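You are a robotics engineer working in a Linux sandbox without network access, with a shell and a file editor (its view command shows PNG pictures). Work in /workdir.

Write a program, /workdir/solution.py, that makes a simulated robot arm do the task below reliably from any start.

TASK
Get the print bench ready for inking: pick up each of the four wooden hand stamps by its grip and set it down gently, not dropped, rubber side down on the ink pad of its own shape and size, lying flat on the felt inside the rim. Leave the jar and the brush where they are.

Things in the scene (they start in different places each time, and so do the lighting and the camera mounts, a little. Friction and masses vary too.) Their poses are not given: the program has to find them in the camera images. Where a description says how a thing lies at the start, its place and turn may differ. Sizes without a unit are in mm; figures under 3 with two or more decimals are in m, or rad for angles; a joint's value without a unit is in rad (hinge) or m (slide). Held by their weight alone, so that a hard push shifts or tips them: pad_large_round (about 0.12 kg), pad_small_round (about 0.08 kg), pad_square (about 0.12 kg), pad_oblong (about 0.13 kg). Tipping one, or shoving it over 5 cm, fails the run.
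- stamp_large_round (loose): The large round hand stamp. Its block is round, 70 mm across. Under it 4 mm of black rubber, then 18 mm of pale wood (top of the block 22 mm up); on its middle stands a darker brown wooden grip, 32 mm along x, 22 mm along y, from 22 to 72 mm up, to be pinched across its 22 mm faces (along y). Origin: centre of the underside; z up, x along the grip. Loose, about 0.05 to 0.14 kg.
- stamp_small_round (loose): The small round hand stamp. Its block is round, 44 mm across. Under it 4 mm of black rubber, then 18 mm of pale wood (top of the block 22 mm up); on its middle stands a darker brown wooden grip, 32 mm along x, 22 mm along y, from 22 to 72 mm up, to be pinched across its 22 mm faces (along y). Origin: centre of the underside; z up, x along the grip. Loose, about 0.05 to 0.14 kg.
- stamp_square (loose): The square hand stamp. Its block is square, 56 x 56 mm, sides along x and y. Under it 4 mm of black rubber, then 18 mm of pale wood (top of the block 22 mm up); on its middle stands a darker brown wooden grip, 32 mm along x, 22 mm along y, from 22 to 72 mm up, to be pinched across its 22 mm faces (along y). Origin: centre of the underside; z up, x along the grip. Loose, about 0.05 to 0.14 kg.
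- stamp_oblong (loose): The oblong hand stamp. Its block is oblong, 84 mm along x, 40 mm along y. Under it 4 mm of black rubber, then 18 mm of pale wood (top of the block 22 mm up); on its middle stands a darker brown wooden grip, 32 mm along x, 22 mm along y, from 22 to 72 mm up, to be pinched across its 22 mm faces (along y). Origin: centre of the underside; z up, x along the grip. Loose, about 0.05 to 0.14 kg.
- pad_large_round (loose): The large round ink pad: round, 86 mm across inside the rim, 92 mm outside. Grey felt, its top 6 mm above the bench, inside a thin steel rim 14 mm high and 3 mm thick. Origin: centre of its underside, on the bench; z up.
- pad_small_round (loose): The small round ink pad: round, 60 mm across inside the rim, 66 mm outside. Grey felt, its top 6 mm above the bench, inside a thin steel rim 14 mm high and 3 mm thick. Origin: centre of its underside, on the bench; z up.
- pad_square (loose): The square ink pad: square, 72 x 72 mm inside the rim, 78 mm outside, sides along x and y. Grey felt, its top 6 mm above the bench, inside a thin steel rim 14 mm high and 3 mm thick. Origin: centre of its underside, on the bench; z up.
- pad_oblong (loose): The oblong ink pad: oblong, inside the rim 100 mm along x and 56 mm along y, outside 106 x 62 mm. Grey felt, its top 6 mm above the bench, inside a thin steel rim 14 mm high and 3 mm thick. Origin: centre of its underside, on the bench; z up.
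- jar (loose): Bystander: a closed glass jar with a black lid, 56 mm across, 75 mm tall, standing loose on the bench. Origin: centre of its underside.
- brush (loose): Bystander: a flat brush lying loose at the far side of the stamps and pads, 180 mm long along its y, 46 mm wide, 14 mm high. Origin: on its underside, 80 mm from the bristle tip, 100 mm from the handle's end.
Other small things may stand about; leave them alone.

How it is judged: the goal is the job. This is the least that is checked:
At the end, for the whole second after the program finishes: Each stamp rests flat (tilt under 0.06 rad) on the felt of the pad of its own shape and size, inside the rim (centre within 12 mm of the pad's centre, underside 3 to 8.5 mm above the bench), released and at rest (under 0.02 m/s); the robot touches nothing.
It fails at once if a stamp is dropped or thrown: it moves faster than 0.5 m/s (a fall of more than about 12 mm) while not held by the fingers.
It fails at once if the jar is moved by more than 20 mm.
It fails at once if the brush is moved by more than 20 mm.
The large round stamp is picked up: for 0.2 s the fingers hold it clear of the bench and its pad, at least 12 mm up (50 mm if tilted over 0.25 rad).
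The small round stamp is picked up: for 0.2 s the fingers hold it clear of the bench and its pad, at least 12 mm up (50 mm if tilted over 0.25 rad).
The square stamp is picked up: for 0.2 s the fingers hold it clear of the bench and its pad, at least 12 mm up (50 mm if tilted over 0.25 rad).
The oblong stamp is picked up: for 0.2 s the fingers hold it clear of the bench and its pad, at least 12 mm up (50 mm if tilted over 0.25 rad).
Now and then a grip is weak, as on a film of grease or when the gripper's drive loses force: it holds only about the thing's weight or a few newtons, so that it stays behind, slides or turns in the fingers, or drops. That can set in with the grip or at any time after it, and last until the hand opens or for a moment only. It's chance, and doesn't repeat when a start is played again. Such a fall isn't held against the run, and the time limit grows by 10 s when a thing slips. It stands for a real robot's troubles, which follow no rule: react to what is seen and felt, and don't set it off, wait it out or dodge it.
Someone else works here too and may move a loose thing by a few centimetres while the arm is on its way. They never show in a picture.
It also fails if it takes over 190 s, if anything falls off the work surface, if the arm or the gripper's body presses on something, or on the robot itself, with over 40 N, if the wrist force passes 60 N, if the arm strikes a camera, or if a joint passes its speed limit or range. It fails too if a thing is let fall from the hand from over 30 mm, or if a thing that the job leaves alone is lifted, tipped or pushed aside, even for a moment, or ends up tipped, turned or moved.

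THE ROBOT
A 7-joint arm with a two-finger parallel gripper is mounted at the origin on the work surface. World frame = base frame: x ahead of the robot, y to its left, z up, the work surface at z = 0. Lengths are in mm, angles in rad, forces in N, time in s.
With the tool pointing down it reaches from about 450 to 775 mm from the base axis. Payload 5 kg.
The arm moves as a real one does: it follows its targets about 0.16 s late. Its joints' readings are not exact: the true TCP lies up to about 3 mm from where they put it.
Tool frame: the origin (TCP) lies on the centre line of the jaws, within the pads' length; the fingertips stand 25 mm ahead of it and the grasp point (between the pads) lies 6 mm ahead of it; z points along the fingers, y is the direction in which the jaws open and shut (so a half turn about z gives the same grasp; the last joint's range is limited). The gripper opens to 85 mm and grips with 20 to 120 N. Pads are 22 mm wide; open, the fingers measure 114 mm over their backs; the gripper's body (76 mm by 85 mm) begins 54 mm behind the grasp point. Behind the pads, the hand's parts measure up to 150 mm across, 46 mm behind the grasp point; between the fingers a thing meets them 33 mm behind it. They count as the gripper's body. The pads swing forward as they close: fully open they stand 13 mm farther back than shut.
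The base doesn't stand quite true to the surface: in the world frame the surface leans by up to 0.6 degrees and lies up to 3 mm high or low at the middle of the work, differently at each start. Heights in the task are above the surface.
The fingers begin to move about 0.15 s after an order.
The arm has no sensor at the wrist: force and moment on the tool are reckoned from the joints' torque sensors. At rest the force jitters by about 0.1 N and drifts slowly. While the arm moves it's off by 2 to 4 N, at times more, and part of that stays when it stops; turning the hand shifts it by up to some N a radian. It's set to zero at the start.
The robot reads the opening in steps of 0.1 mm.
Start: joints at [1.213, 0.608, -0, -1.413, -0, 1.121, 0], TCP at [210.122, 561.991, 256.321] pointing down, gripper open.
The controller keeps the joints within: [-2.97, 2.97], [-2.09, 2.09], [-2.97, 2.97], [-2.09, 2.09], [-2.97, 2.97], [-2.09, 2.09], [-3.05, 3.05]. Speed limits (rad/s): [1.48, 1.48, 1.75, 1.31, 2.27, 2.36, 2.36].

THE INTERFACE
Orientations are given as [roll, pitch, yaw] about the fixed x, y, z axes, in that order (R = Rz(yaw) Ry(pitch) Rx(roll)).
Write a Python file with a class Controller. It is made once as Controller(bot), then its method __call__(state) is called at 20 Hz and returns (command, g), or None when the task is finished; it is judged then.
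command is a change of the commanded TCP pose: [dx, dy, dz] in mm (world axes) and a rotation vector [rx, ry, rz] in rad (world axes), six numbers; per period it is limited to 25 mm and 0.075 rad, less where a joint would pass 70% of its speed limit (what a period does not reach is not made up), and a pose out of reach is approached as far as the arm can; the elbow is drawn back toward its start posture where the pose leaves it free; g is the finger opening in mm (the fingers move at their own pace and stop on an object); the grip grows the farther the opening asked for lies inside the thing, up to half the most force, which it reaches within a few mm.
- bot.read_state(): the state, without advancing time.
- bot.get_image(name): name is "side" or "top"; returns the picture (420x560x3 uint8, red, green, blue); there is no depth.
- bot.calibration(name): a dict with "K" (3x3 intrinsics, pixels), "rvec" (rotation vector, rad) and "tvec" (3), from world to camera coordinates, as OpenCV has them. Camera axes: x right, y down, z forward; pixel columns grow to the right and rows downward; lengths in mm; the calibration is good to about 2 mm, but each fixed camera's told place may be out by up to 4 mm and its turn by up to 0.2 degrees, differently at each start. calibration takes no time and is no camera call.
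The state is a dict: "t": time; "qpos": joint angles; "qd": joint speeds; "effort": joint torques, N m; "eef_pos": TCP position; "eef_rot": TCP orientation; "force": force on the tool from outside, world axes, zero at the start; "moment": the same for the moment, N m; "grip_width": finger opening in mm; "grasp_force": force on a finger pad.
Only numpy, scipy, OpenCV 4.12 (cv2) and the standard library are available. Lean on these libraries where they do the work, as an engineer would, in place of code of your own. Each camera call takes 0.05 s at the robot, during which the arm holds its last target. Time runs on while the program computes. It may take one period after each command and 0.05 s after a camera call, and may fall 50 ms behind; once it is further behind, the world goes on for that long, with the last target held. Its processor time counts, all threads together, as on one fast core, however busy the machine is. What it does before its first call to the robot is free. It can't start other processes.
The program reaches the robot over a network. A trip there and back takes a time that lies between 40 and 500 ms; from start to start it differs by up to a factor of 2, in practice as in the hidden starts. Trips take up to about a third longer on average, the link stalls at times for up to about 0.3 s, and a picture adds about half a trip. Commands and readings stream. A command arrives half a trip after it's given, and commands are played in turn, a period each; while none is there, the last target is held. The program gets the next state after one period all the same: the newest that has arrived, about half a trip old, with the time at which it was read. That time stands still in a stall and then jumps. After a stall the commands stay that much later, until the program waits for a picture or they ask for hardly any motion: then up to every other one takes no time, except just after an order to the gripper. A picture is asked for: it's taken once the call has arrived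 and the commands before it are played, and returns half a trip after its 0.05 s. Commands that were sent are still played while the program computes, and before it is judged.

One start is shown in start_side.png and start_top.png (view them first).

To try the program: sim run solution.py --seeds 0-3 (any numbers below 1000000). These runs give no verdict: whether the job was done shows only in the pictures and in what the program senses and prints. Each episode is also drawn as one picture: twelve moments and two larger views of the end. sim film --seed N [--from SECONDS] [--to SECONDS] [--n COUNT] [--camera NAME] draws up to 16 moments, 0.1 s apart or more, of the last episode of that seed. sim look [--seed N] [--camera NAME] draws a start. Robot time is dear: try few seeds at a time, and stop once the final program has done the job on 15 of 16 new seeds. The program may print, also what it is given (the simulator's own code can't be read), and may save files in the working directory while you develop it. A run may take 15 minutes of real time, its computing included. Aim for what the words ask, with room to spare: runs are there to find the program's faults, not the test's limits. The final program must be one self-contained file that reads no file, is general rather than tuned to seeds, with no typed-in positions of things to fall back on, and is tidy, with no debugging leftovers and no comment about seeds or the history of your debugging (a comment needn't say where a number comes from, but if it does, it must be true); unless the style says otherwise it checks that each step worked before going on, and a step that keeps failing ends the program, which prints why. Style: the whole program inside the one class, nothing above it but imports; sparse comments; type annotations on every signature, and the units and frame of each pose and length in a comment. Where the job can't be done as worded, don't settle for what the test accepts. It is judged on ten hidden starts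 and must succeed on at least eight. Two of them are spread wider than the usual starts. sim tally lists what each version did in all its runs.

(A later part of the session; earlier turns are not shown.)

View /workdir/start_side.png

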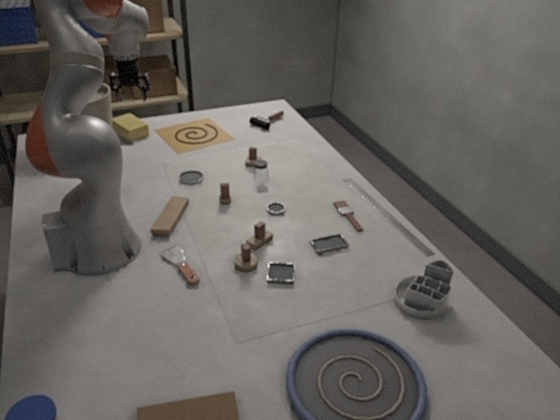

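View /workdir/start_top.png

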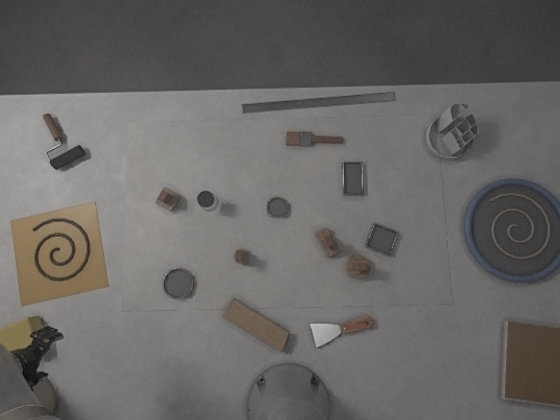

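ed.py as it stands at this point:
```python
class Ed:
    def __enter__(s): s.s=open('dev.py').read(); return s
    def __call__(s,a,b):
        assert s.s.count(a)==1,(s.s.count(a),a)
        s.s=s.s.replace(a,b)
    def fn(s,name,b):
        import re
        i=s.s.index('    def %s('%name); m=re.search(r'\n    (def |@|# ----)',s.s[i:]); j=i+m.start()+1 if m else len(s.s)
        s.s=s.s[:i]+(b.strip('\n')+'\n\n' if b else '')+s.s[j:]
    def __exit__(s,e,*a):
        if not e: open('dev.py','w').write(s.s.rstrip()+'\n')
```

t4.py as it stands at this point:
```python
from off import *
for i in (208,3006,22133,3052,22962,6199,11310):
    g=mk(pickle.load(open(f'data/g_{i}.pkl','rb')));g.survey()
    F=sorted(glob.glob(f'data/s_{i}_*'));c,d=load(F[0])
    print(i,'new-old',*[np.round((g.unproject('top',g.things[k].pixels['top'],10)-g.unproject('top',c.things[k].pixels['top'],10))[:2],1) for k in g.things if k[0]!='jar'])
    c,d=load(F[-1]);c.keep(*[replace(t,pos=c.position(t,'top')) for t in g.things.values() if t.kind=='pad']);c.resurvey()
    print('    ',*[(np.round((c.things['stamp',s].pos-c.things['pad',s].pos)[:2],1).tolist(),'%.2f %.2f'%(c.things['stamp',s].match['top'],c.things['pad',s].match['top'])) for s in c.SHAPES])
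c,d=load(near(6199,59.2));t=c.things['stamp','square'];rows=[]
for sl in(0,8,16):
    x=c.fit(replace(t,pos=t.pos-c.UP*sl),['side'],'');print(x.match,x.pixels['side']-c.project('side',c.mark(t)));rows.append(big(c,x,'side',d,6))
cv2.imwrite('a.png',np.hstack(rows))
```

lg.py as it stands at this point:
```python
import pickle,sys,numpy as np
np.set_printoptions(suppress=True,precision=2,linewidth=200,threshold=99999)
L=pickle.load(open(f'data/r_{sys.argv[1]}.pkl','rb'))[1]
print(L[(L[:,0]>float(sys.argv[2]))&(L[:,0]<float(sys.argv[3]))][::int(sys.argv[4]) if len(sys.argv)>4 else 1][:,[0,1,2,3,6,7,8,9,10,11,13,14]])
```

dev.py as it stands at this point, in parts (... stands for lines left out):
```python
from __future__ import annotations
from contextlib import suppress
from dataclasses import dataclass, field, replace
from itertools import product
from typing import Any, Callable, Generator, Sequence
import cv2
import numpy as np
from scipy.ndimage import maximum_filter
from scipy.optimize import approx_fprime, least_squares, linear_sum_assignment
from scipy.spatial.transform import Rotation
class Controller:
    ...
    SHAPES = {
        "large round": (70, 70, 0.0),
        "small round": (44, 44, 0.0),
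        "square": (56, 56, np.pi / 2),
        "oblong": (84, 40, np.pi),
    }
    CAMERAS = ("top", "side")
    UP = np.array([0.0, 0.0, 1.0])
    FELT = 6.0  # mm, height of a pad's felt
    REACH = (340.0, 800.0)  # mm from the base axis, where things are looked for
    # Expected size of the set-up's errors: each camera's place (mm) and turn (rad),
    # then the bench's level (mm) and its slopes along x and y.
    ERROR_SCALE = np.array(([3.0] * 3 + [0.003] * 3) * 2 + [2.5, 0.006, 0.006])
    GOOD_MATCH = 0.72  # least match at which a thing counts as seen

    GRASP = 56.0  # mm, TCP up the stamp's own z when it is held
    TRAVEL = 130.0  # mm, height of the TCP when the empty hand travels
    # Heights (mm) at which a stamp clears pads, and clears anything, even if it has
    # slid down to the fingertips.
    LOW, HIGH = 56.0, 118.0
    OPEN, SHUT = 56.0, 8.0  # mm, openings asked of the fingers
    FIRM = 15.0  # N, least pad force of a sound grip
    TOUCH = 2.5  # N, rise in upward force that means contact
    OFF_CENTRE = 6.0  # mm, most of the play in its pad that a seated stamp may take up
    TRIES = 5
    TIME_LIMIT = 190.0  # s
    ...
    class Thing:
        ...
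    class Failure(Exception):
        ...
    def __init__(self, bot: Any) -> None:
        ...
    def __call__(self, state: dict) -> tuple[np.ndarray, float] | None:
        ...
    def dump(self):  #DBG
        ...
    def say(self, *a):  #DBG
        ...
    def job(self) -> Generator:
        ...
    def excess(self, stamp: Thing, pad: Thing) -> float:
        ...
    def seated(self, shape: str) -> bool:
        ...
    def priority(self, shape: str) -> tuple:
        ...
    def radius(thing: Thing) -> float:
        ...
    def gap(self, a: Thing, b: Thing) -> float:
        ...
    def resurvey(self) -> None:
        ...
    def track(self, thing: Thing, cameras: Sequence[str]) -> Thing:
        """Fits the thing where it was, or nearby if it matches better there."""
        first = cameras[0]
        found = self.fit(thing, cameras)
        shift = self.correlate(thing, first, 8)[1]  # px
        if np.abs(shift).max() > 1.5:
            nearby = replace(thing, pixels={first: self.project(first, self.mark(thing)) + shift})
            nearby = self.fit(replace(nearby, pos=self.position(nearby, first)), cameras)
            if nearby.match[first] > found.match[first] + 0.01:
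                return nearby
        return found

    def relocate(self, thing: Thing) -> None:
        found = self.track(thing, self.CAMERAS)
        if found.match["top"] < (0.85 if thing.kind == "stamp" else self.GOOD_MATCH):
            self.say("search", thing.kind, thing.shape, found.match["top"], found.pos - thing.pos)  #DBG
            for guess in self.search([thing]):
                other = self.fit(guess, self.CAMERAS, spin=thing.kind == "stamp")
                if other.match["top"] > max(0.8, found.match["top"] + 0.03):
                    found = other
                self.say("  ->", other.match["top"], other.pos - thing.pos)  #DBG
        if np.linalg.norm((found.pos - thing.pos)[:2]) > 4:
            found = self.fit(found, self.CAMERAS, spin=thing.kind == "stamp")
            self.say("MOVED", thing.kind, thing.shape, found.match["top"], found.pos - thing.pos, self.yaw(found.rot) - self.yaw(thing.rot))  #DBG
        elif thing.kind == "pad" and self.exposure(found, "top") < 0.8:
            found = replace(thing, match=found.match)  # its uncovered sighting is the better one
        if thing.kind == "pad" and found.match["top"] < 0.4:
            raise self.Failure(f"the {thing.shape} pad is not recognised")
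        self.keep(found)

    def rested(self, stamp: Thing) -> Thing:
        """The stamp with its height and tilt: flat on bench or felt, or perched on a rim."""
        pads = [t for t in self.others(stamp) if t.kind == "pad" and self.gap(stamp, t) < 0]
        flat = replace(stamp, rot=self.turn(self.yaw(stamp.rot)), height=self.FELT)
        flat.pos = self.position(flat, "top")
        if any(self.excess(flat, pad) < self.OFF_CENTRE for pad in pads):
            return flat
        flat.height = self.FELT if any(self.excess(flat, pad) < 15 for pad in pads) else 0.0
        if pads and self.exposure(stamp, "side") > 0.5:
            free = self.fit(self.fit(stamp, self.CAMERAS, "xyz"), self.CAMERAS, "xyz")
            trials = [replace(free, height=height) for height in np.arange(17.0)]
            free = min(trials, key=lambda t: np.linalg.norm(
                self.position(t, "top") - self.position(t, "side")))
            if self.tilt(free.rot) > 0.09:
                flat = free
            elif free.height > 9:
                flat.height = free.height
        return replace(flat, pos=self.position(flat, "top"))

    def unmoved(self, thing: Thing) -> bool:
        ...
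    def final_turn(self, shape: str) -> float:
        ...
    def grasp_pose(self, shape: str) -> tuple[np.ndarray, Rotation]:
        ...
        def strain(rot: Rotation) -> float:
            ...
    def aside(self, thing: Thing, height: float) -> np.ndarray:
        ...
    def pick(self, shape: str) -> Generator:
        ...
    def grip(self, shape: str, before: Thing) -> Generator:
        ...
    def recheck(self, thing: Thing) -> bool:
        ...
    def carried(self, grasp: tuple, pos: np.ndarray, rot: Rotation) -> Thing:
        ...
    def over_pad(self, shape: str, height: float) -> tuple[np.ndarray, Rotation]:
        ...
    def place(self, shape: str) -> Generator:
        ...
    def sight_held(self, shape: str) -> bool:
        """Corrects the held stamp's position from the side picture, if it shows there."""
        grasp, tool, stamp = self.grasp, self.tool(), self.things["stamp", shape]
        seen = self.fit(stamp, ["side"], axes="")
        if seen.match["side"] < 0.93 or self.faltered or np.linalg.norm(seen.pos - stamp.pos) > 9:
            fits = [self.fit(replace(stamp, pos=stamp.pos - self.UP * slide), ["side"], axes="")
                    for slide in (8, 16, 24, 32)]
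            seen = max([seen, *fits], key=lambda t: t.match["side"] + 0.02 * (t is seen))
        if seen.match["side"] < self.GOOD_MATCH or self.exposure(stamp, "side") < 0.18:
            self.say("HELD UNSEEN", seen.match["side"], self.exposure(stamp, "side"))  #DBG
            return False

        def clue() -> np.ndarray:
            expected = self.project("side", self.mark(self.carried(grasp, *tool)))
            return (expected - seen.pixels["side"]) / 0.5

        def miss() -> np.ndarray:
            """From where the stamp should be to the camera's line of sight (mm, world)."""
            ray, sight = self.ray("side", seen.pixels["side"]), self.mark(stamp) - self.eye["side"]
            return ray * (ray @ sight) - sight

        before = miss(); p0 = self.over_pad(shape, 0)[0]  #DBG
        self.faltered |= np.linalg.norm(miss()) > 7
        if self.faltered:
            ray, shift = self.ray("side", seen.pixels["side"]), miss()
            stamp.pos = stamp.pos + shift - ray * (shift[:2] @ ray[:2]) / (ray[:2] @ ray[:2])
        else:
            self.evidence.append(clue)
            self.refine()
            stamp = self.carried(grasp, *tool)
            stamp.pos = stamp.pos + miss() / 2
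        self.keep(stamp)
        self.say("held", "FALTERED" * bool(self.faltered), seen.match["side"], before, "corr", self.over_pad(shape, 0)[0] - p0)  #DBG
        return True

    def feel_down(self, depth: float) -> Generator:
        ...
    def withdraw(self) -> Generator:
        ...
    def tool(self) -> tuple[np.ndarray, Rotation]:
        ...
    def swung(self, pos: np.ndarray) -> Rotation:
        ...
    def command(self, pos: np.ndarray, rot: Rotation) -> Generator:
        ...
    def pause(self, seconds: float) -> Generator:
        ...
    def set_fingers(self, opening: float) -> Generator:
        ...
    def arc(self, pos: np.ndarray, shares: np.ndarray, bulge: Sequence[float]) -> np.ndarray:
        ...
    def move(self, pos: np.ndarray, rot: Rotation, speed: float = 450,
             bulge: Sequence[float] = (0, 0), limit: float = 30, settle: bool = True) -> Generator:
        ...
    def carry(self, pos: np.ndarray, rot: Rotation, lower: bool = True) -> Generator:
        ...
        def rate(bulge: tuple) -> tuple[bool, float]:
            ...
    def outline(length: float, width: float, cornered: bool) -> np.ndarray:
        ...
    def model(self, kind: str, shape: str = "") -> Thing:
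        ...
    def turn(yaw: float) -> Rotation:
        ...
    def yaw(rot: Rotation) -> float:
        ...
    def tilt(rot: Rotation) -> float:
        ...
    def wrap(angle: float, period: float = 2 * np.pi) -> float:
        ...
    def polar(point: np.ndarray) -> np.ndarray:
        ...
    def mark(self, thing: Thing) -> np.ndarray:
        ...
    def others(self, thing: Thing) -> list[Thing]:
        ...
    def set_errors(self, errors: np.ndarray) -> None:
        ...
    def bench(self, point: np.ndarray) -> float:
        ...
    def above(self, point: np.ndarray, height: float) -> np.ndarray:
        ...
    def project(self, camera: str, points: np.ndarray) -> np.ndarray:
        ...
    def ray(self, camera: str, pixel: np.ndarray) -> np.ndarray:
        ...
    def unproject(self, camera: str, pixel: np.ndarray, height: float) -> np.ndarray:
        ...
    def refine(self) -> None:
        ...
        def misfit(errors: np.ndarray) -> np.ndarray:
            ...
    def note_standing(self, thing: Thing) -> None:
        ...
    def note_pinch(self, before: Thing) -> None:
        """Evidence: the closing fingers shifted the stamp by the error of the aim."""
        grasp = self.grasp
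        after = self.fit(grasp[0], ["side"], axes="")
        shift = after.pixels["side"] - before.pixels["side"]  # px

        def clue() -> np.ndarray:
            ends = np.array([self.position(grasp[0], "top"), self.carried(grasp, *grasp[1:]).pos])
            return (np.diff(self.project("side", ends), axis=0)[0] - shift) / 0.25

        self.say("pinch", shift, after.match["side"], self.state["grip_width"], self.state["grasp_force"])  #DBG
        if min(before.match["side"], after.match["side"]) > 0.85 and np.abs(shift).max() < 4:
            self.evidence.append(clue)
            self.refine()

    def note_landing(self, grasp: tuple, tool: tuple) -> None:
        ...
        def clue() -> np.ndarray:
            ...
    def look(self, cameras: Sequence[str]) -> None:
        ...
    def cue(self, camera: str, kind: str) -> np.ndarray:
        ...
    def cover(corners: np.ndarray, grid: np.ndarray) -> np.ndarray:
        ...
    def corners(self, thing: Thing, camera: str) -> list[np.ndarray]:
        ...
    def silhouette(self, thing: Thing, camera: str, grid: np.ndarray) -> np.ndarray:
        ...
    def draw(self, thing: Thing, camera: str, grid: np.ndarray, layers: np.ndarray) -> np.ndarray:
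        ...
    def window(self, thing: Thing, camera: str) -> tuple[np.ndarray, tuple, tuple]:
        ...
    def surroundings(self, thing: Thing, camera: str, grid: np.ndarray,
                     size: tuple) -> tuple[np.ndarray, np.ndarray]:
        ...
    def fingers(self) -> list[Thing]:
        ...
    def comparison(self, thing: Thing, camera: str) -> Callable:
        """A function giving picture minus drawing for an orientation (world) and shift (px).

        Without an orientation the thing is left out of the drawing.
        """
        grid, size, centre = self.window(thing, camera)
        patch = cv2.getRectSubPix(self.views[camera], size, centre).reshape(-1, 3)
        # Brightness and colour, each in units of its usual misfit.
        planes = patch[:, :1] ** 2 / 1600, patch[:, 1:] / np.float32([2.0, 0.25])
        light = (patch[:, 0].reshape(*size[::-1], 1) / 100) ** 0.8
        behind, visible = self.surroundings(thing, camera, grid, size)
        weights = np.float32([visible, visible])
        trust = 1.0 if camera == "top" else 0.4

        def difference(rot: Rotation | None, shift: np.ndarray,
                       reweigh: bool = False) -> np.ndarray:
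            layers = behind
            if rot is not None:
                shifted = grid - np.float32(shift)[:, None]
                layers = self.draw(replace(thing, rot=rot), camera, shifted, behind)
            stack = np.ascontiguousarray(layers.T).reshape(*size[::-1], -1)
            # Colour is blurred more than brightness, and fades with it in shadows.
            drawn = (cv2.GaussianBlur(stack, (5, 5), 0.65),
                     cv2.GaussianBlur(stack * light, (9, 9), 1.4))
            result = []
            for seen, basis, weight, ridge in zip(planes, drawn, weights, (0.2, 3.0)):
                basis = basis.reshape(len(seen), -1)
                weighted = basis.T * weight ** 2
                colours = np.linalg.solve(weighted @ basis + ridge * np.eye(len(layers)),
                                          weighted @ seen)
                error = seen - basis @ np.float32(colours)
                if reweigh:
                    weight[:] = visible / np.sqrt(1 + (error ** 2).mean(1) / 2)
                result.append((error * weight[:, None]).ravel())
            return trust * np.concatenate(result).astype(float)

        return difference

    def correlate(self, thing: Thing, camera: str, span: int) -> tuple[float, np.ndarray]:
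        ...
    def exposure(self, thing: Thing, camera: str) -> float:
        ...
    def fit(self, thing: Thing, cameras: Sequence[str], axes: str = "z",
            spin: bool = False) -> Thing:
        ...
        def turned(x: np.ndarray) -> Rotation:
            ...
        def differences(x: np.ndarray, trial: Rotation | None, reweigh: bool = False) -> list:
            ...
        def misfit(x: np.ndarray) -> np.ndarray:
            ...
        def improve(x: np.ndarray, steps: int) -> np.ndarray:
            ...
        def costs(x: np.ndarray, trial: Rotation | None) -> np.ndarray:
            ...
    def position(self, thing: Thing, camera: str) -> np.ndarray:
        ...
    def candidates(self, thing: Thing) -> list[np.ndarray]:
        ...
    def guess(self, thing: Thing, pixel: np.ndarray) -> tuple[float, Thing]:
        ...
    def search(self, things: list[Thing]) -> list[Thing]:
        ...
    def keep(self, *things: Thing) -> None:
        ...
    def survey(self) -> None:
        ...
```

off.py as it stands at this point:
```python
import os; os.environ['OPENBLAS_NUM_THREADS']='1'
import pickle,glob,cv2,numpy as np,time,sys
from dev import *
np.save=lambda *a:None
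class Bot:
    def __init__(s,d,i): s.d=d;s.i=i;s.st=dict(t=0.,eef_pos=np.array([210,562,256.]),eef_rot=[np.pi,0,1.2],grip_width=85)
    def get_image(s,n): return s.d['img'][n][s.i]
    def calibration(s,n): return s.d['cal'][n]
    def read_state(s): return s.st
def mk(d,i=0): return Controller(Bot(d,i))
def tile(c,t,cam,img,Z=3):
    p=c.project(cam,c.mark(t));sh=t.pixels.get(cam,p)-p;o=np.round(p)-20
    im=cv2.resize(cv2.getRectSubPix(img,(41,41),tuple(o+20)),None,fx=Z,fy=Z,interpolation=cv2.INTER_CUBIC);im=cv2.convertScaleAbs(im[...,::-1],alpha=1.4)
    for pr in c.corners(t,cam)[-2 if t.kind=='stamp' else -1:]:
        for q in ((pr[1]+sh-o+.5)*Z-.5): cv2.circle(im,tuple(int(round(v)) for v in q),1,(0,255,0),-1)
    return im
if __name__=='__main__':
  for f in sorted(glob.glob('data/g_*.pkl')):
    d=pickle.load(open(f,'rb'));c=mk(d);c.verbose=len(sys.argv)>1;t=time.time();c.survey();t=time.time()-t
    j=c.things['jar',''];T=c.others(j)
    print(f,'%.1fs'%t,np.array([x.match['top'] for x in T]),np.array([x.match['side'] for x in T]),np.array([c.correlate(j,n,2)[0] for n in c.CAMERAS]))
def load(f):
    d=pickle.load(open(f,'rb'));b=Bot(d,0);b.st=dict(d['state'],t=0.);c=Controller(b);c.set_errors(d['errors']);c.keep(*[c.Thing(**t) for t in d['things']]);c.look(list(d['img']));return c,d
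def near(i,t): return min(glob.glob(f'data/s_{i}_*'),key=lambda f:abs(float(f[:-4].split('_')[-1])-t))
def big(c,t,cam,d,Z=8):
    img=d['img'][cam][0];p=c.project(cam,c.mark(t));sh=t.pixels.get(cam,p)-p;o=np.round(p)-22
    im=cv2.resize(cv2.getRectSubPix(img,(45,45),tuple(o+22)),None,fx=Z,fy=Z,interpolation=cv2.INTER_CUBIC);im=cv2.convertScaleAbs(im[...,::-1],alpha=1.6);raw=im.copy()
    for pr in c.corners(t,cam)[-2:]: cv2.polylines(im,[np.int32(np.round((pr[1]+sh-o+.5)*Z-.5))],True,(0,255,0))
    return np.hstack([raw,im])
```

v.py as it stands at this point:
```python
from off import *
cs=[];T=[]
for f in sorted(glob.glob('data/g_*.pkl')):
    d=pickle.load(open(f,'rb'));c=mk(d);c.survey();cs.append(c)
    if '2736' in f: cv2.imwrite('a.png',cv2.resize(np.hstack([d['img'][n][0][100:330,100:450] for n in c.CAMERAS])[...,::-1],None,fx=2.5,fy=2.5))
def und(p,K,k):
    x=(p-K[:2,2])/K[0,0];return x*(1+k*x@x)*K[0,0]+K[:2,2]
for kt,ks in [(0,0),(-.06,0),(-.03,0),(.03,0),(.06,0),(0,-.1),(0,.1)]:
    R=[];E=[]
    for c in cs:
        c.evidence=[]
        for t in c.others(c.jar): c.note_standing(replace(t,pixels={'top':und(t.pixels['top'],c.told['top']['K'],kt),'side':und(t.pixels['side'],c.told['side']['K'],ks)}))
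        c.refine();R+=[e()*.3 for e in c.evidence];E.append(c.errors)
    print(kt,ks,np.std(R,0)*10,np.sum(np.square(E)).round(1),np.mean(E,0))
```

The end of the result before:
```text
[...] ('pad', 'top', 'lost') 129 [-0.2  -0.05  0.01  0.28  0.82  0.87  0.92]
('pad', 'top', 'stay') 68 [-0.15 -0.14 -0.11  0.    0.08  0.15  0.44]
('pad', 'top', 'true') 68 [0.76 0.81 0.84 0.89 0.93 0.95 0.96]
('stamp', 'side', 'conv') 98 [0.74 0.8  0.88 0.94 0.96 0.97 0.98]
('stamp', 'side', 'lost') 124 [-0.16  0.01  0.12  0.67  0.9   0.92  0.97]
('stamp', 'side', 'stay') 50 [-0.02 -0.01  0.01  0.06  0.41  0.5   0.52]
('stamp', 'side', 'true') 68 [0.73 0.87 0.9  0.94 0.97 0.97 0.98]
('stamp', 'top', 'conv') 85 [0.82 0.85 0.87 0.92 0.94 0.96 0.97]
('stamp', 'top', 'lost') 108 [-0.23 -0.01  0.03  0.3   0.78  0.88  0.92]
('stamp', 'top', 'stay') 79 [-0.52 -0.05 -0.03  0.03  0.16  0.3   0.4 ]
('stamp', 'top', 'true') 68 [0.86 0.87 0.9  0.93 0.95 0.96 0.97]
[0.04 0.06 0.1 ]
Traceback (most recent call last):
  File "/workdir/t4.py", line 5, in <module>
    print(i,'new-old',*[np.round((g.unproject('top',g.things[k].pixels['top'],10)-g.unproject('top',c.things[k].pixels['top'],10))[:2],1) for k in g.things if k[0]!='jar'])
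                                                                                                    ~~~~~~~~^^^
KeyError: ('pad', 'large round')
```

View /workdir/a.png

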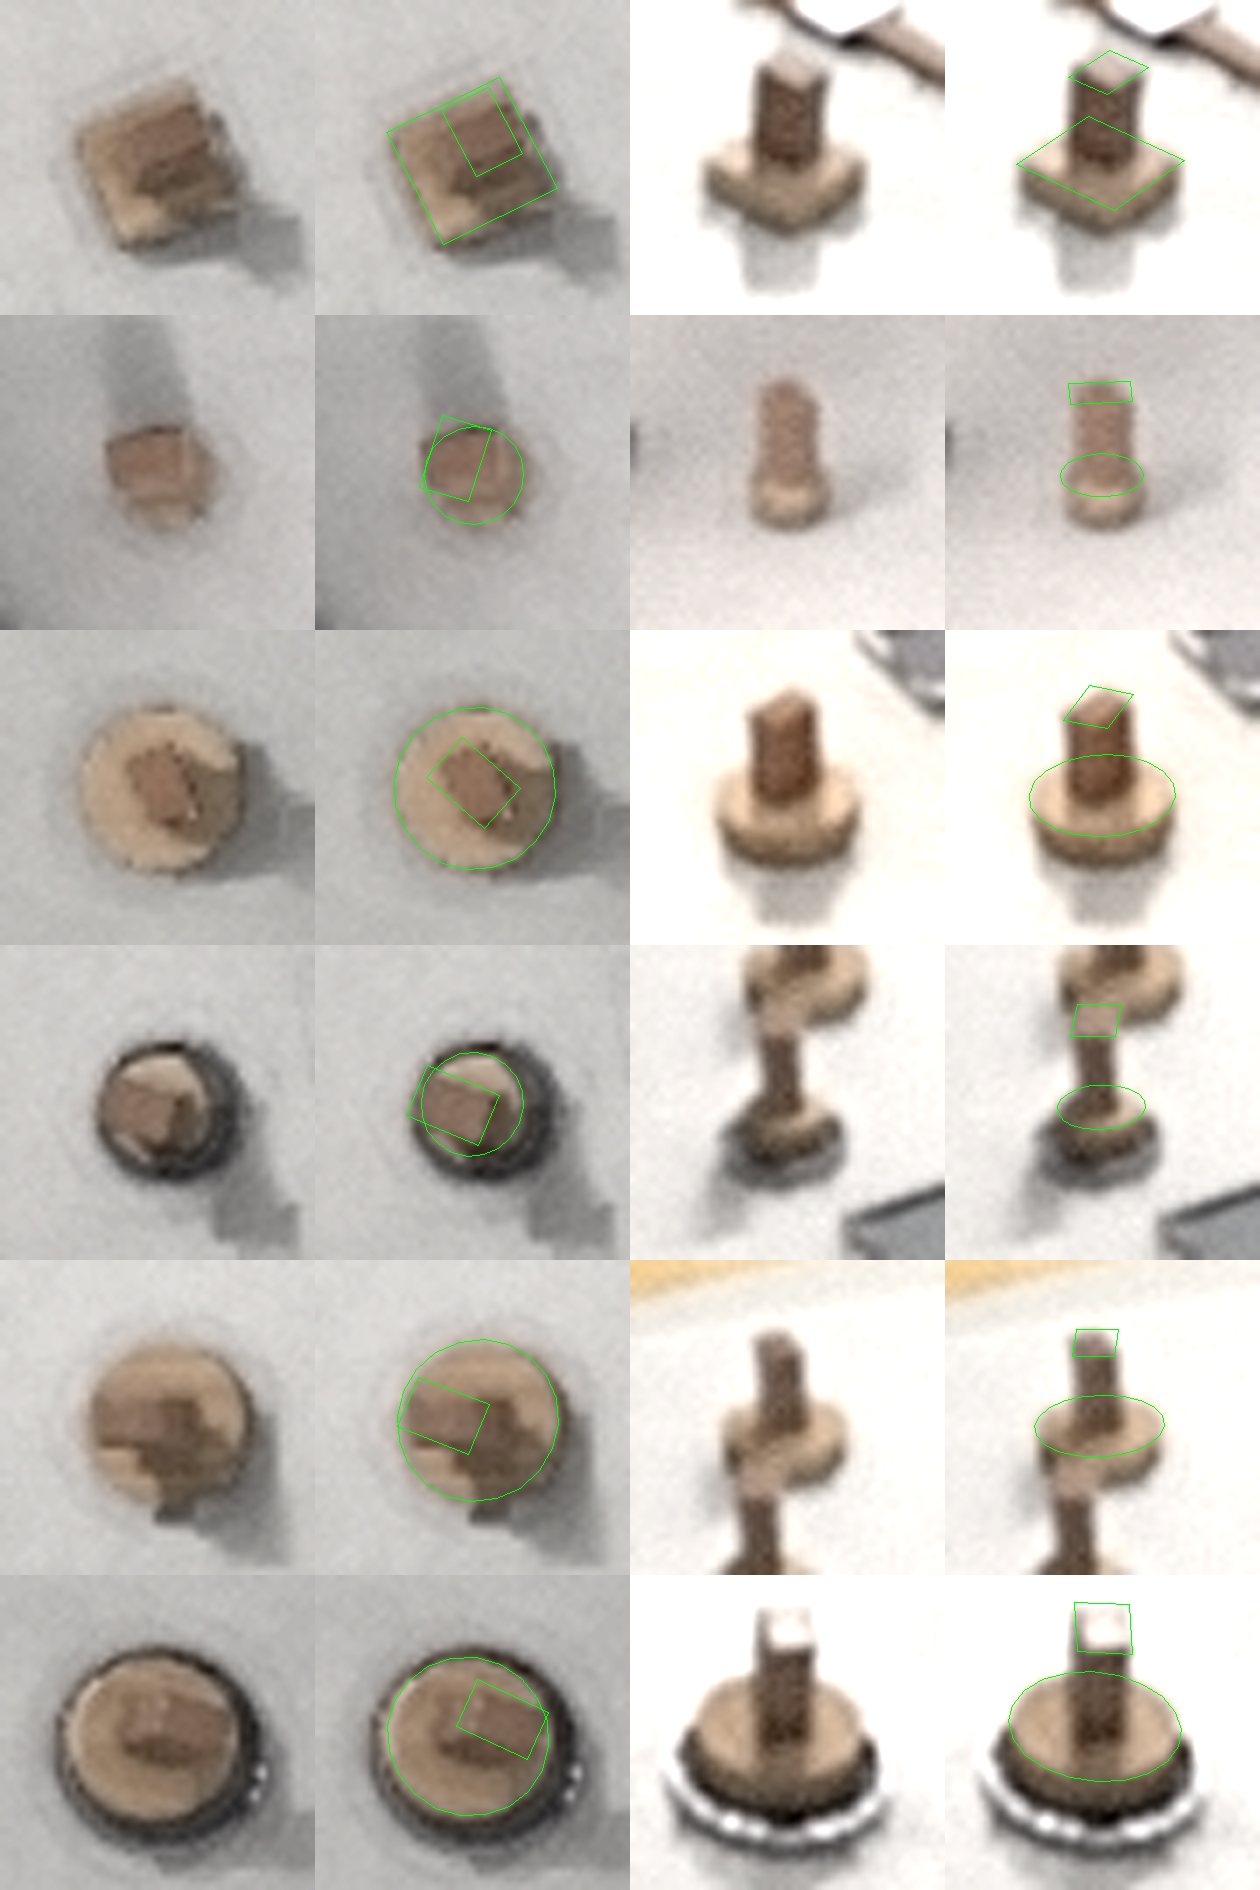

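```bash
cd /workdir; python3 - <<'E'
from ed import Ed
with Ed() as r:
    r("GOOD_MATCH = 0.72","GOOD_MATCH = 0.6")
    r('(0.85 if thing.kind == "stamp" else self.GOOD_MATCH)','(0.75 if thing.kind == "stamp" else self.GOOD_MATCH)')
    r('max(0.8, found.match["top"] + 0.03)','max(0.72, found.match["top"] + 0.05)')
    r('after.match["side"]) > 0.85','after.match["side"]) > 0.7')
    r('seen.match["side"] < 0.93','seen.match["side"] < 0.85')
    r('0.02 * (t is seen)','0.05 * (t is seen)')
    r("self.tilt(free.rot) > 0.09","self.tilt(free.rot) > 0.11")
E
sed -i 's/load(F\[0\])/load(near(i,4))/' t4.py; sed -i "s/c.Thing(\*\*t) for/c.Thing(**dict(t,prisms=c.model(t['kind'],t['shape']).prisms)) for/" off.py; python3 t4.py
```

View /workdir/a.png

```text
208 new-old [ 0.1 -0. ] [0.3 0.1] [-0.1 -0.1] [-0.4 -0.4] [-0.8 -0.7] [1.1 0.8] [-1.  -1.1] [-0.5 -0.9]
0.0 search stamp large round 0.73 [-0.49 -0.65 -0.  ]
0.0   -> 0.71 [-0.59 -0.65 -0.  ]
0.0 search stamp small round 0.74 [-1.26  1.5  -0.01]
0.0   -> 0.7 [-1.74  3.12 -6.01]
     ([4.3, 8.6], '0.73 0.71') ([3.8, 5.9], '0.74 0.72') ([260.6, -167.8], '0.90 0.85') ([-123.7, -101.4], '0.92 0.85')
3006 new-old [0.1 0.4] [0.2 0.2] [-0.9  0.2] [-0.5  0.4] [1.  0.3] [ 2.4 -0.5] [0.8 0.7] [0.2 0.7]
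0.0 search stamp large round 0.72 [ 0.81 -0.12 -0.  ]
0.0   -> 0.72 [ 2.15 -1.29 -6.01]
0.0 search stamp square 0.73 [ 0.93 -0.41 -0.  ]
0.0   -> 0.74 [ 1.49 -0.81 -6.  ]
     ([0.2, 4.5], '0.72 0.82') ([95.0, -80.0], '0.91 0.78') ([-1.5, -0.8], '0.73 0.84') ([-1.8, -1.5], '0.77 0.85')
22133 new-old [ 0.1 -0.6] [1.1 0.5] [0.4 2.8] [-0.7  1. ] [-0.6 -1.3] [-1.5  1.1] [-0.4 -1.4] [-1.   0.6]
0.0 search stamp small round 0.68 [ 0.63 -1.59 -0.01]
0.0   -> 0.66 [ 1.57 -1.64 -6.  ]
0.0 search stamp square 0.73 [-0.2  -0.58 -0.  ]
0.0   -> 0.72 [ 0.74  0.06 -6.  ]
0.0 search pad large round 0.6 [-0.2  -0.84 -0.  ]
     ([-1.7, -0.8], '0.75 0.60') ([-2.4, 1.5], '0.68 0.69') ([-0.8, -2.6], '0.73 0.76') ([0.7, -2.9], '0.77 0.65')
3052 new-old [-1.   0.1] [0.  1.8] [-0.9  0.5] [ 0.2 -1. ] [-0.3 -0.8] [0.7 1.7] [ 0.  -1.6] [ 0.3 -0.1]
0.0 search stamp large round 0.71 [ 1.49 -1.08 -0.01]
0.0   -> 0.71 [ 2.55 -1.61 -6.01]
0.0 search stamp small round 0.68 [-0.74 -2.48 -0.02]
0.0   -> 0.69 [-1.16 -3.89 -6.03]
0.0 search stamp oblong 0.69 [-0.25 -0.79 -0.01]
0.0   -> 0.72 [ 0.16 -0.22 -6.  ]
     ([-0.5, 0.5], '0.71 0.69') ([-1.8, 0.3], '0.68 0.60') ([0.4, -0.6], '0.76 0.67') ([-1.6, 0.6], '0.69 0.71')
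22962 new-old [-2.1 -0.2] [-0.4  0.5] [-0.3 -1. ] [-4.   1.2] [2.1 1.5] [ 1.7 -1.7] [1. 1.] [ 1.5 -2.1]
0.0 search stamp large round 0.69 [ 2.08  0.79 -0.  ]
0.0   -> 0.68 [ 3.28  0.94 -6.01]
0.0 search stamp small round 0.72 [0.37 1.32 0.  ]
0.0   -> 0.71 [ 1.12  3.23 -5.99]
0.0 search stamp square 0.6 [ 0.69  0.35 -0.  ]
0.0   -> 0.6 [ 1.11  0.97 -6.  ]
0.0 search stamp oblong 0.63 [0.03 0.22 0.  ]
0.0   -> 0.62 [ 0.82 -0.17 -6.  ]
     ([3.0, 4.0], '0.69 0.81') ([1.9, -1.2], '0.72 0.77') ([2.2, 0.6], '0.60 0.76') ([2.0, -0.9], '0.63 0.83')
6199 new-old [-0.1 -0. ] [-0.  0.] [-0.4 -0.2] [-0.4  0.1] [-0.7 -0.4] [1.6 1.7] [-1.  -0.6] [-0.7  0.1]
0.0 search stamp large round 0.71 [ 0.52 -1.62 -0.01]
0.0   -> 0.71 [ 1.81 -2.43 -6.  ]
0.0 search stamp square 0.67 [-1.05  1.67  0.  ]
0.0   -> 0.68 [-1.36  3.7  -5.99]
0.0 search stamp oblong 0.69 [-0.34  1.82  0.01]
0.0   -> 0.68 [ 0.21  3.57 -5.97]
0.0 MOVED pad square 0.62 [-11.66  -7.51  -0.16] -0.02
     ([1.9, 0.9], '0.71 0.69') ([1.2, -3.0], '0.79 0.66') ([13.7, 12.3], '0.67 0.62') ([2.0, 2.1], '0.69 0.71')
11310 new-old [-0.3  0.4] [-0.4  0.2] [ 0.  -0.1] [ 1.1 -0.2] [ 0.8 -1.1] [-0.2 -0.8] [1.3 0.5] [ 0.3 -1.3]
0.0 search stamp large round 0.71 [ 0.18 -0.45 -0.  ]
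0.0   -> 0.71 [ 0.57 -0.85 -6.  ]
0.0 search stamp square 0.66 [-0.27 -0.44 -0.  ]
0.0   -> 0.67 [ 0.7   0.28 -6.  ]
0.0 search stamp oblong 0.65 [-0.32 -0.3  -0.  ]
0.0   -> 0.68 [-0.43  1.07 -6.  ]
     ([0.3, -1.8], '0.71 0.75') ([2.5, -1.1], '0.76 0.77') ([0.1, -0.2], '0.66 0.80') ([-0.3, -0.5], '0.65 0.66')
{'side': np.float64(0.8035870545177914)} [-0.24  0.52]
{'side': np.float64(0.8266324280979126)} [-0.19  0.63]
{'side': np.float64(0.8442821169511864)} [-0.18  0.61]
```

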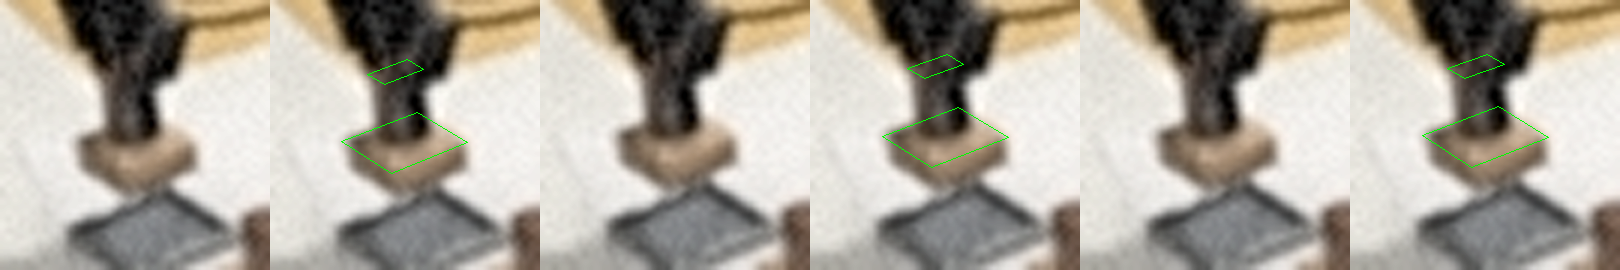

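```bash
cd /workdir; python3 - <<'E'
from ed import Ed
with Ed() as r:
    r('''        planes = patch[:, :1] ** 2 / 1600, patch[:, 1:] / np.float32([2.0, 0.25])
''','''        spread = np.float32([2.0, 0.3] if thing.kind == "stamp" else self.PP)
        planes = patch[:, :1] ** 2 / 1600, patch[:, 1:] / spread
''')
    r("found.match[first] + 0.01","found.match[first] + 0.08")
E
cat > t5.py <<'E'
from off import *
from multiprocessing import Pool
F=sorted(glob.glob('data/g_*.pkl'))
def one(a):
    c=mk(pickle.load(open(a[0],'rb')));c.PP=a[1];c.GOOD_MATCH=-9;c.survey();return [e()*.35 for e in c.evidence],[c.things['pad',s].match['top'] for s in c.SHAPES]
p=Pool(4)
for P in ([2,.3],[2,1],[1,1],[.5,1],[.5,.5],[4,3],[.25,.5]):
    o=p.map(one,[(f,P) for f in F]);R=np.array([x[0] for x in o]);print(P,np.sqrt((R**2).mean((0,1))).round(3),np.abs(R[:,4:]).max((0,1)).round(2),np.min([x[1] for x in o]).round(2))
E
python3 t5.py; python3 lg.py 208 7 22 8;
```

```text
[2, 0.3] [0.195 0.199] [0.69 1.11] 0.78
[2, 1] [0.248 0.23 ] [0.88 1.18] 0.9
[1, 1] [0.201 0.18 ] [0.7 0.7] 0.89
[0.5, 1] [0.152 0.162] [0.54 0.59] 0.89
[0.5, 0.5] [0.146 0.158] [0.44 0.46] 0.86
[4, 3] [0.287 0.248] [1.   1.23] 0.91
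[0.25, 0.5] [0.142 0.26 ] [0.49 2.07] 0.9
[[  7.05 585.    12.07  56.02  55.7   -1.68  -3.34  11.33  -0.62   0.23  23.9   54.6 ]
 [  7.85 585.    12.02  56.02  58.91  -1.54  -4.03  11.53  -0.79   0.21  23.9   54.62]
 [  8.25 584.64  12.3   60.96 100.26   0.03  -0.56  -3.42  -0.11   0.03  23.76  54.86]
 [  8.65 584.87  12.29 100.27 111.65   0.61  -0.39  -1.75  -0.1    0.    23.76  54.87]
 [  9.05 577.01  18.93 111.5  111.6    1.1   -1.82  -2.91  -0.22  -0.01  23.76  54.87]
 [  9.45 513.1   68.63 111.59 111.53  -0.89  -0.93  -1.84  -0.1    0.08  23.76  54.87]
 [  9.85 452.23 112.98 111.53 111.47  -0.57  -0.84  -2.38  -0.11   0.08  23.76  54.86]
 [ 10.25 407.68 152.   111.46 111.43  -0.18  -1.92  -2.36  -0.18   0.06  23.76  54.86]
 [ 10.65 384.89 174.23 111.43 111.43   0.01  -0.44  -2.68  -0.11   0.04  23.76  54.86]
 [ 11.47 384.23 174.82 111.19  94.52   0.24  -0.78  -2.33  -0.12   0.03  23.76  54.87]
 [ 11.86 383.43 175.02  94.82  71.51  -0.15  -0.08  -1.92  -0.05   0.04  23.76  54.87]
 [ 12.27 382.21 175.23  72.5   70.84   0.42  -0.88  -1.63  -0.1   -0.02  23.76  54.86]
 [ 12.67 382.17 175.27  70.82  70.23  -0.24  -0.76  -1.63  -0.08   0.03  23.76  54.87]
 [ 13.07 382.17 175.27  70.21  69.63  -0.55  -0.28  -1.87  -0.06   0.06  23.76  54.87]
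 [ 13.47 382.17 175.27  69.65  69.06  -0.46  -0.35  -1.95  -0.07   0.06  23.76  54.87]
 [ 13.87 382.17 175.27  69.08  68.5   -0.23  -0.05  -1.84  -0.04   0.04  23.76  54.87]
 [ 14.27 382.17 175.27  68.52  67.94  -0.47   0.26  -1.79  -0.03   0.04  23.76  54.87]
 [ 14.67 382.17 175.27  67.96  67.38  -0.87   0.35  -2.    -0.03   0.09  23.76  54.87]
 [ 15.07 382.17 175.27  67.4   66.82  -1.27  -0.21  -2.1   -0.06   0.11  23.76  54.87]
 [ 15.47 382.17 175.27  66.85  66.26  -0.69  -0.45  -1.94  -0.09   0.06  23.76  54.87]
 [ 15.87 382.17 175.27  66.28  65.7    0.1   -0.52  -1.56  -0.08   0.01  23.76  54.87]
 [ 16.27 382.17 175.27  65.72  65.14  -0.17  -0.72  -1.09  -0.07   0.01  23.76  54.87]
 [ 16.67 382.17 175.27  65.17  64.58  -0.64  -0.84  -1.32  -0.08   0.05  23.76  54.87]
 [ 17.06 382.17 175.27  64.62  64.04  -0.67  -0.49  -1.33  -0.06   0.06  23.76  54.87]
 [ 17.47 382.17 175.27  64.05  63.47  -0.58  -0.02  -1.06  -0.02   0.03  23.76  54.87]
 [ 17.87 382.17 175.27  63.49  62.91  -0.13   0.28  -1.14  -0.01   0.02  23.76  54.87]
 [ 18.27 382.17 175.27  62.93  62.35   0.41  -0.5   -0.68  -0.04  -0.03  23.76  54.87]
 [ 18.67 382.17 175.27  62.37  61.79   0.68  -0.53  -1.19  -0.05  -0.04  23.76  54.87]
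 [ 19.07 382.17 175.27  61.81  61.23   0.73  -0.58  -1.23  -0.06  -0.03  23.76  54.87]
 [ 19.47 382.17 175.27  61.26  60.67   0.33  -0.73  -0.82  -0.07  -0.02  23.76  54.87]
 [ 19.87 382.17 175.27  60.7   60.11   0.62  -0.63  -0.48  -0.03  -0.05  23.76  54.87]
 [ 20.27 382.18 175.27  60.16  60.26  -0.73  -0.89   3.31  -0.1    0.11  23.76  55.09]
 [ 20.66 382.19 175.29  60.14  60.26  -1.3   -0.8    4.43  -0.12   0.22  23.76  55.34]
 [ 21.07 382.19 175.27  60.26  60.26  -0.22  -0.47  -0.21  -0.04   0.02  40.9    0.  ]
 [ 21.47 382.18 175.27  60.26  65.14  -0.29  -0.46  -0.25  -0.05   0.01  56.02   0.  ]
 [ 21.87 382.08 175.24  65.5  123.46   0.31  -0.13  -2.79  -0.06   0.01  56.02   0.  ]]
```

```bash
cd /workdir; python3 - <<'E'
from ed import Ed
with Ed() as r:
    r('self.PP','[0.6, 0.6]')
    r('''        self.opening = opening
        yield from self.pause(0.6)
''','''        while self.opening != opening:
            pace = 1.5 if 17 < self.opening < 34 else 6.0  # mm a period, slow around contact
            self.opening = float(np.clip(opening, self.opening - pace, self.opening + pace))
            yield from self.command(*self.target)
        yield from self.pause(0.2)
''')
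    r('(0.75 if thing.kind == "stamp" else self.GOOD_MATCH)','0.62')
    r("GOOD_MATCH = 0.6 ","GOOD_MATCH = 0.55 ")
    r('''        return self.excess(stamp, pad) < self.OFF_CENTRE and self.tilt(stamp.rot) < 0.05''','''        return (stamp.match["top"] > self.FAINT_MATCH and self.tilt(stamp.rot) < 0.05
                and self.excess(stamp, pad) < self.OFF_CENTRE)''')
    r('''self.things["stamp", shape].match["top"] < self.GOOD_MATCH''','''self.things["stamp", shape].match["top"] < self.FAINT_MATCH''')
    r('''(stamp.match["top"] < self.GOOD_MATCH, covered''','''(stamp.match["top"] < self.FAINT_MATCH, covered''')
    r('found.match["top"] < 0.4','found.match["top"] < self.FAINT_MATCH')
    r('''counts as seen
''','''counts as seen
    FAINT_MATCH = 0.4  # the same where a stamp and a pad may overlap
''')
E
rm data/s_*; sim run dev.py --seeds 2-4 > o1.txt; grep -v -e printed -e drawn o1.txt | cut -c1-190
```

```text
seed 2: ran (95.35 s, 4.12 s of it while the program computed)
  peaks (forces smoothed over 0.04 s; joint_speed as a share of its limit): {'wrist_N': 19.72, 'joint_speed': 0.46}; upsets: ['stamp_large_round was moved 19 mm at 8.9 s']
    0.0 id 22133
    0.5 STATUS
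    3.7 unmoved? stamp small round [0.16 0.26] 0.0 0.96 0.99
    6.9 pinch [0.05 0.56] 0.82 21.46 58.08
    6.9 carry 56.0 (-30, 0)
    10.7 held  0.84 [-0.67  0.77  0.74] corr [ 0.29 -0.45 -0.45]
    10.7 unmoved? pad small round [-0.03 -0.09] 0.0 0.92 1.0
    17.5 touch 4.0 r 572.39 peak 20.65
    22.8 MOVED stamp large round 0.94 [16.69 -9.33  0.07] 0.05
    22.8 STATUS | small round e=1.7 h=6 t=0.00 m=0.69,0.69
    26.1 unmoved? stamp large round [0.05 0.13] 0.0 0.96 1.0
    29.3 pinch [0.25 0.72] 0.91 21.46 57.7
    29.3 carry 56.0 (60, -60)
    34.0 held  0.89 [0.3  1.93 2.18] corr [ 0.08 -1.25 -1.24]
    34.0 unmoved? pad large round [0.03 0.17] 0.0 0.92 0.76
    40.3 touch 5.64 r 549.98 peak 19.48
    46.5 search pad large round 0.59 [-0.32 -0.68 -0.  ]
    46.5 STATUS | large round e=2.4 h=6 t=0.00 m=0.75,0.59 | small round e=1.7 h=6 t=0.00 m=0.69,0.68
    50.4 unmoved? stamp square [0.07 0.44] 0.02 0.97 0.83
    53.6 pinch [-0.31  0.38] 0.92 21.31 58.32
    53.6 carry 56.0 (-90, 60)
    59.6 held  0.92 [-0.68  0.89  1.04] corr [ 0.19 -0.81 -0.51]
    59.6 unmoved? pad square [0.34 0.17] 0.02 0.93 0.86
    64.8 touch 6.89 r 592.99 peak 16.41
    69.5 STATUS | large round e=2.8 h=6 t=0.00 m=0.76,0.64 | small round e=1.6 h=6 t=0.00 m=0.69,0.69 | square e=1.4 h=6 t=0.00 m=0.71,0.73
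    71.9 unmoved? stamp oblong [-0.   0.3] 0.05 0.96 1.0
    75.1 pinch [-0.07  0.35] 0.91 21.31 58.4
    75.1 carry 118.0 (-150, 0)
    81.8 held  0.89 [-0.94  1.09  0.71] corr [ 0.48 -0.57 -0.26]
    81.8 unmoved? pad oblong [-0.48 -0.01] 0.0 0.91 0.85
    87.5 touch 4.9 r 636.43 peak 19.45
    93.4 STATUS | large round e=2.8 h=6 t=0.00 m=0.76,0.63 | small round e=1.7 h=6 t=0.00 m=0.66,0.69 | square e=1.4 h=6 t=0.00 m=0.74,0.73 | oblong e=0.7 h=6 t=0.00 m=0.74,0.63
    All four stamps are seen seated on their pads.
seed 3: ran (103.74 s, 4.19 s of it while the program computed)
  peaks (forces smoothed over 0.04 s; joint_speed as a share of its limit): {'wrist_N': 18.22, 'joint_speed': 0.53}; upsets: ['stamp_large_round was moved 25 mm at 2.5 s']
    0.0 id 208
    0.6 STATUS
    4.4 unmoved? stamp small round [-0.    0.63] 0.0 0.95 1.0
    7.8 pinch [-0.05  1.59] 0.91 21.46 58.29
    7.8 carry 56.0 (-30, 0)
    11.2 held  0.88 [ 1.06 -0.24  0.04] corr [-0.48  0.03 -0.03]
    11.2 unmoved? pad small round [ 0.13 -0.16] 0.0 0.91 1.0
    20.6 touch 4.74 r 421.3 peak 18.49
    25.3 MOVED stamp large round 0.94 [-12.76  21.25  -0.07] -3.18
    25.3 STATUS | small round e=1.1 h=6 t=0.00 m=0.68,0.75
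    27.8 unmoved? stamp large round [-0.05  0.14] 0.0 0.95 0.91
    31.0 pinch [0.07 1.01] 0.88 21.46 57.81
    31.0 carry 118.0 (-120, 0)
    38.1 held  0.92 [-0.8   3.78  3.81] corr [ 0.95 -2.31 -2.93]
    38.1 unmoved? pad large round [0.08 0.32] 0.0 0.92 0.85
    43.5 touch 5.47 r 665.05 peak 14.17
    49.6 STATUS | large round e=2.2 h=6 t=0.00 m=0.68,0.74 | small round e=1.3 h=6 t=0.00 m=0.64,0.73
    54.8 unmoved? stamp square [-0.15  1.  ] 0.03 0.93 1.0
    58.1 pinch [-0.15  0.95] 0.89 21.31 58.37
    58.1 carry 56.0 (-30, 0)
    60.3 WEAK
    62.0 held FALTERED 0.89 [ 0.49 -0.83 -1.1 ] corr [-0.68  0.21  1.49]
    62.0 unmoved? pad square [0.44 0.2 ] 0.01 0.88 0.9
    69.5 touch 8.75 r 440.52 peak 18.85
    74.6 STATUS | large round e=2.3 h=6 t=0.00 m=0.66,0.73 | small round e=1.0 h=6 t=0.00 m=0.68,0.73 | square e=0.5 h=6 t=0.00 m=0.67,0.76
    78.4 unmoved? stamp oblong [-0.14  0.53] 0.01 0.95 0.96
    Poor grip on the oblong stamp: 21.9 mm, 4 N.
    87.0 pinch [-0.04 -0.12] 0.91 21.46 58.28
    87.0 carry 56.0 (0, 0)
    89.8 held  0.94 [ 0.31 -0.48 -0.5 ] corr [-0.36  0.02  0.34]
    89.8 unmoved? pad oblong [-0.    0.04] 0.0 0.91 1.0
    96.1 touch 6.88 r 556.98 peak 18.5
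    101.5 search stamp oblong 0.62 [0.94 1.16 0.01]
    101.5   -> 0.64 [ 1.83  0.79 -5.99]
    101.5 STATUS | large round e=2.3 h=6 t=0.00 m=0.69,0.73 | small round e=1.0 h=6 t=0.00 m=0.64,0.72 | square e=0.7 h=6 t=0.00 m=0.67,0.76 | oblong e=1.7 h=6 t=0.00 m=0.62,0.74
    All four stamps are seen seated on their pads.
seed 4: stopped at 100.00 s: the force at the wrist passed 60 N (100.0 s, 4.38 s of it while the program computed)
  peaks (forces smoothed over 0.04 s; joint_speed as a share of its limit): {'wrist_N': 60.05, 'joint_speed': 0.46}
    0.0 id 3006
    0.5 STATUS
    4.4 unmoved? stamp large round [-0.09  0.29] 0.0 0.93 1.0
    7.6 pinch [0.14 0.03] 0.87 22.75 55.97
    7.6 carry 56.0 (-30, 0)
    11.2 held  0.9 [-0.23 -0.04 -0.2 ] corr [0.13 0.18 0.04]
    11.2 unmoved? pad large round [0.49 0.4 ] 0.0 0.91 0.51
    16.4 touch 5.93 r 684.19 peak 14.42
    22.2 STATUS | large round e=2.1 h=6 t=0.00 m=0.74,0.80
    25.0 unmoved? stamp square [-0.18 -0.03] 0.05 0.94 0.99
    28.2 pinch [0.42 0.27] 0.86 21.46 58.03
    28.2 carry 118.0 (-30, 0)
    33.7 held  0.9 [-0.55  0.79  0.84] corr [ 0.24 -0.45 -0.32]
    33.7 unmoved? pad square [-0.08  0.16] 0.01 0.93 0.88
    42.2 touch 4.22 r 506.26 peak 18.66
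    47.5 STATUS | large round e=2.0 h=6 t=0.00 m=0.73,0.79 | square e=2.5 h=6 t=0.00 m=0.71,0.84
    50.9 unmoved? stamp oblong [0.3  0.08] 0.01 0.91 0.98
    54.1 pinch [-0.14  0.35] 0.87 21.46 58.31
    54.1 carry 118.0 (-90, 30)
    60.8 held  0.9 [-1.03 -0.46 -0.94] corr [0.56 0.2  0.83]
    60.8 unmoved? pad oblong [0.31 0.13] 0.02 0.92 0.85
    66.7 touch 6.65 r 588.07 peak 18.57
    72.8 STATUS | large round e=2.0 h=6 t=0.00 m=0.73,0.78 | square e=2.6 h=6 t=0.00 m=0.71,0.84 | oblong e=1.0 h=6 t=0.00 m=0.75,0.83
    75.6 unmoved? stamp small round [-0.1   0.37] 0.0 0.93 1.0
    79.0 pinch [0.43 0.71] 0.73 21.89 15.74
    79.0 carry 56.0 (0, 0)
    81.5 held  0.82 [-1.34 -1.04 -2.45] corr [0.93 0.28 1.19]
    81.5 unmoved? pad small round [0.28 0.41] 0.0 0.91 1.0
    88.5 touch 5.53 r 550.39 peak 2.27
    93.0 search pad small round 0.61 [ 0.07  1.18 -0.  ]
    93.0   -> 0.79 [ 158.74 -617.39    0.99]
    93.0 MOVED pad small round 0.79 [ 158.78 -617.33    0.99] -0.15
    93.0 STATUS | large round e=1.9 h=6 t=0.00 m=0.73,0.77 | square e=2.7 h=6 t=0.00 m=0.72,0.83 | oblong e=1.2 h=6 t=0.00 m=0.77,0.83
    97.6 unmoved? stamp small round [ 0.17 -0.51] 0.0 0.9 1.0
3 run
```

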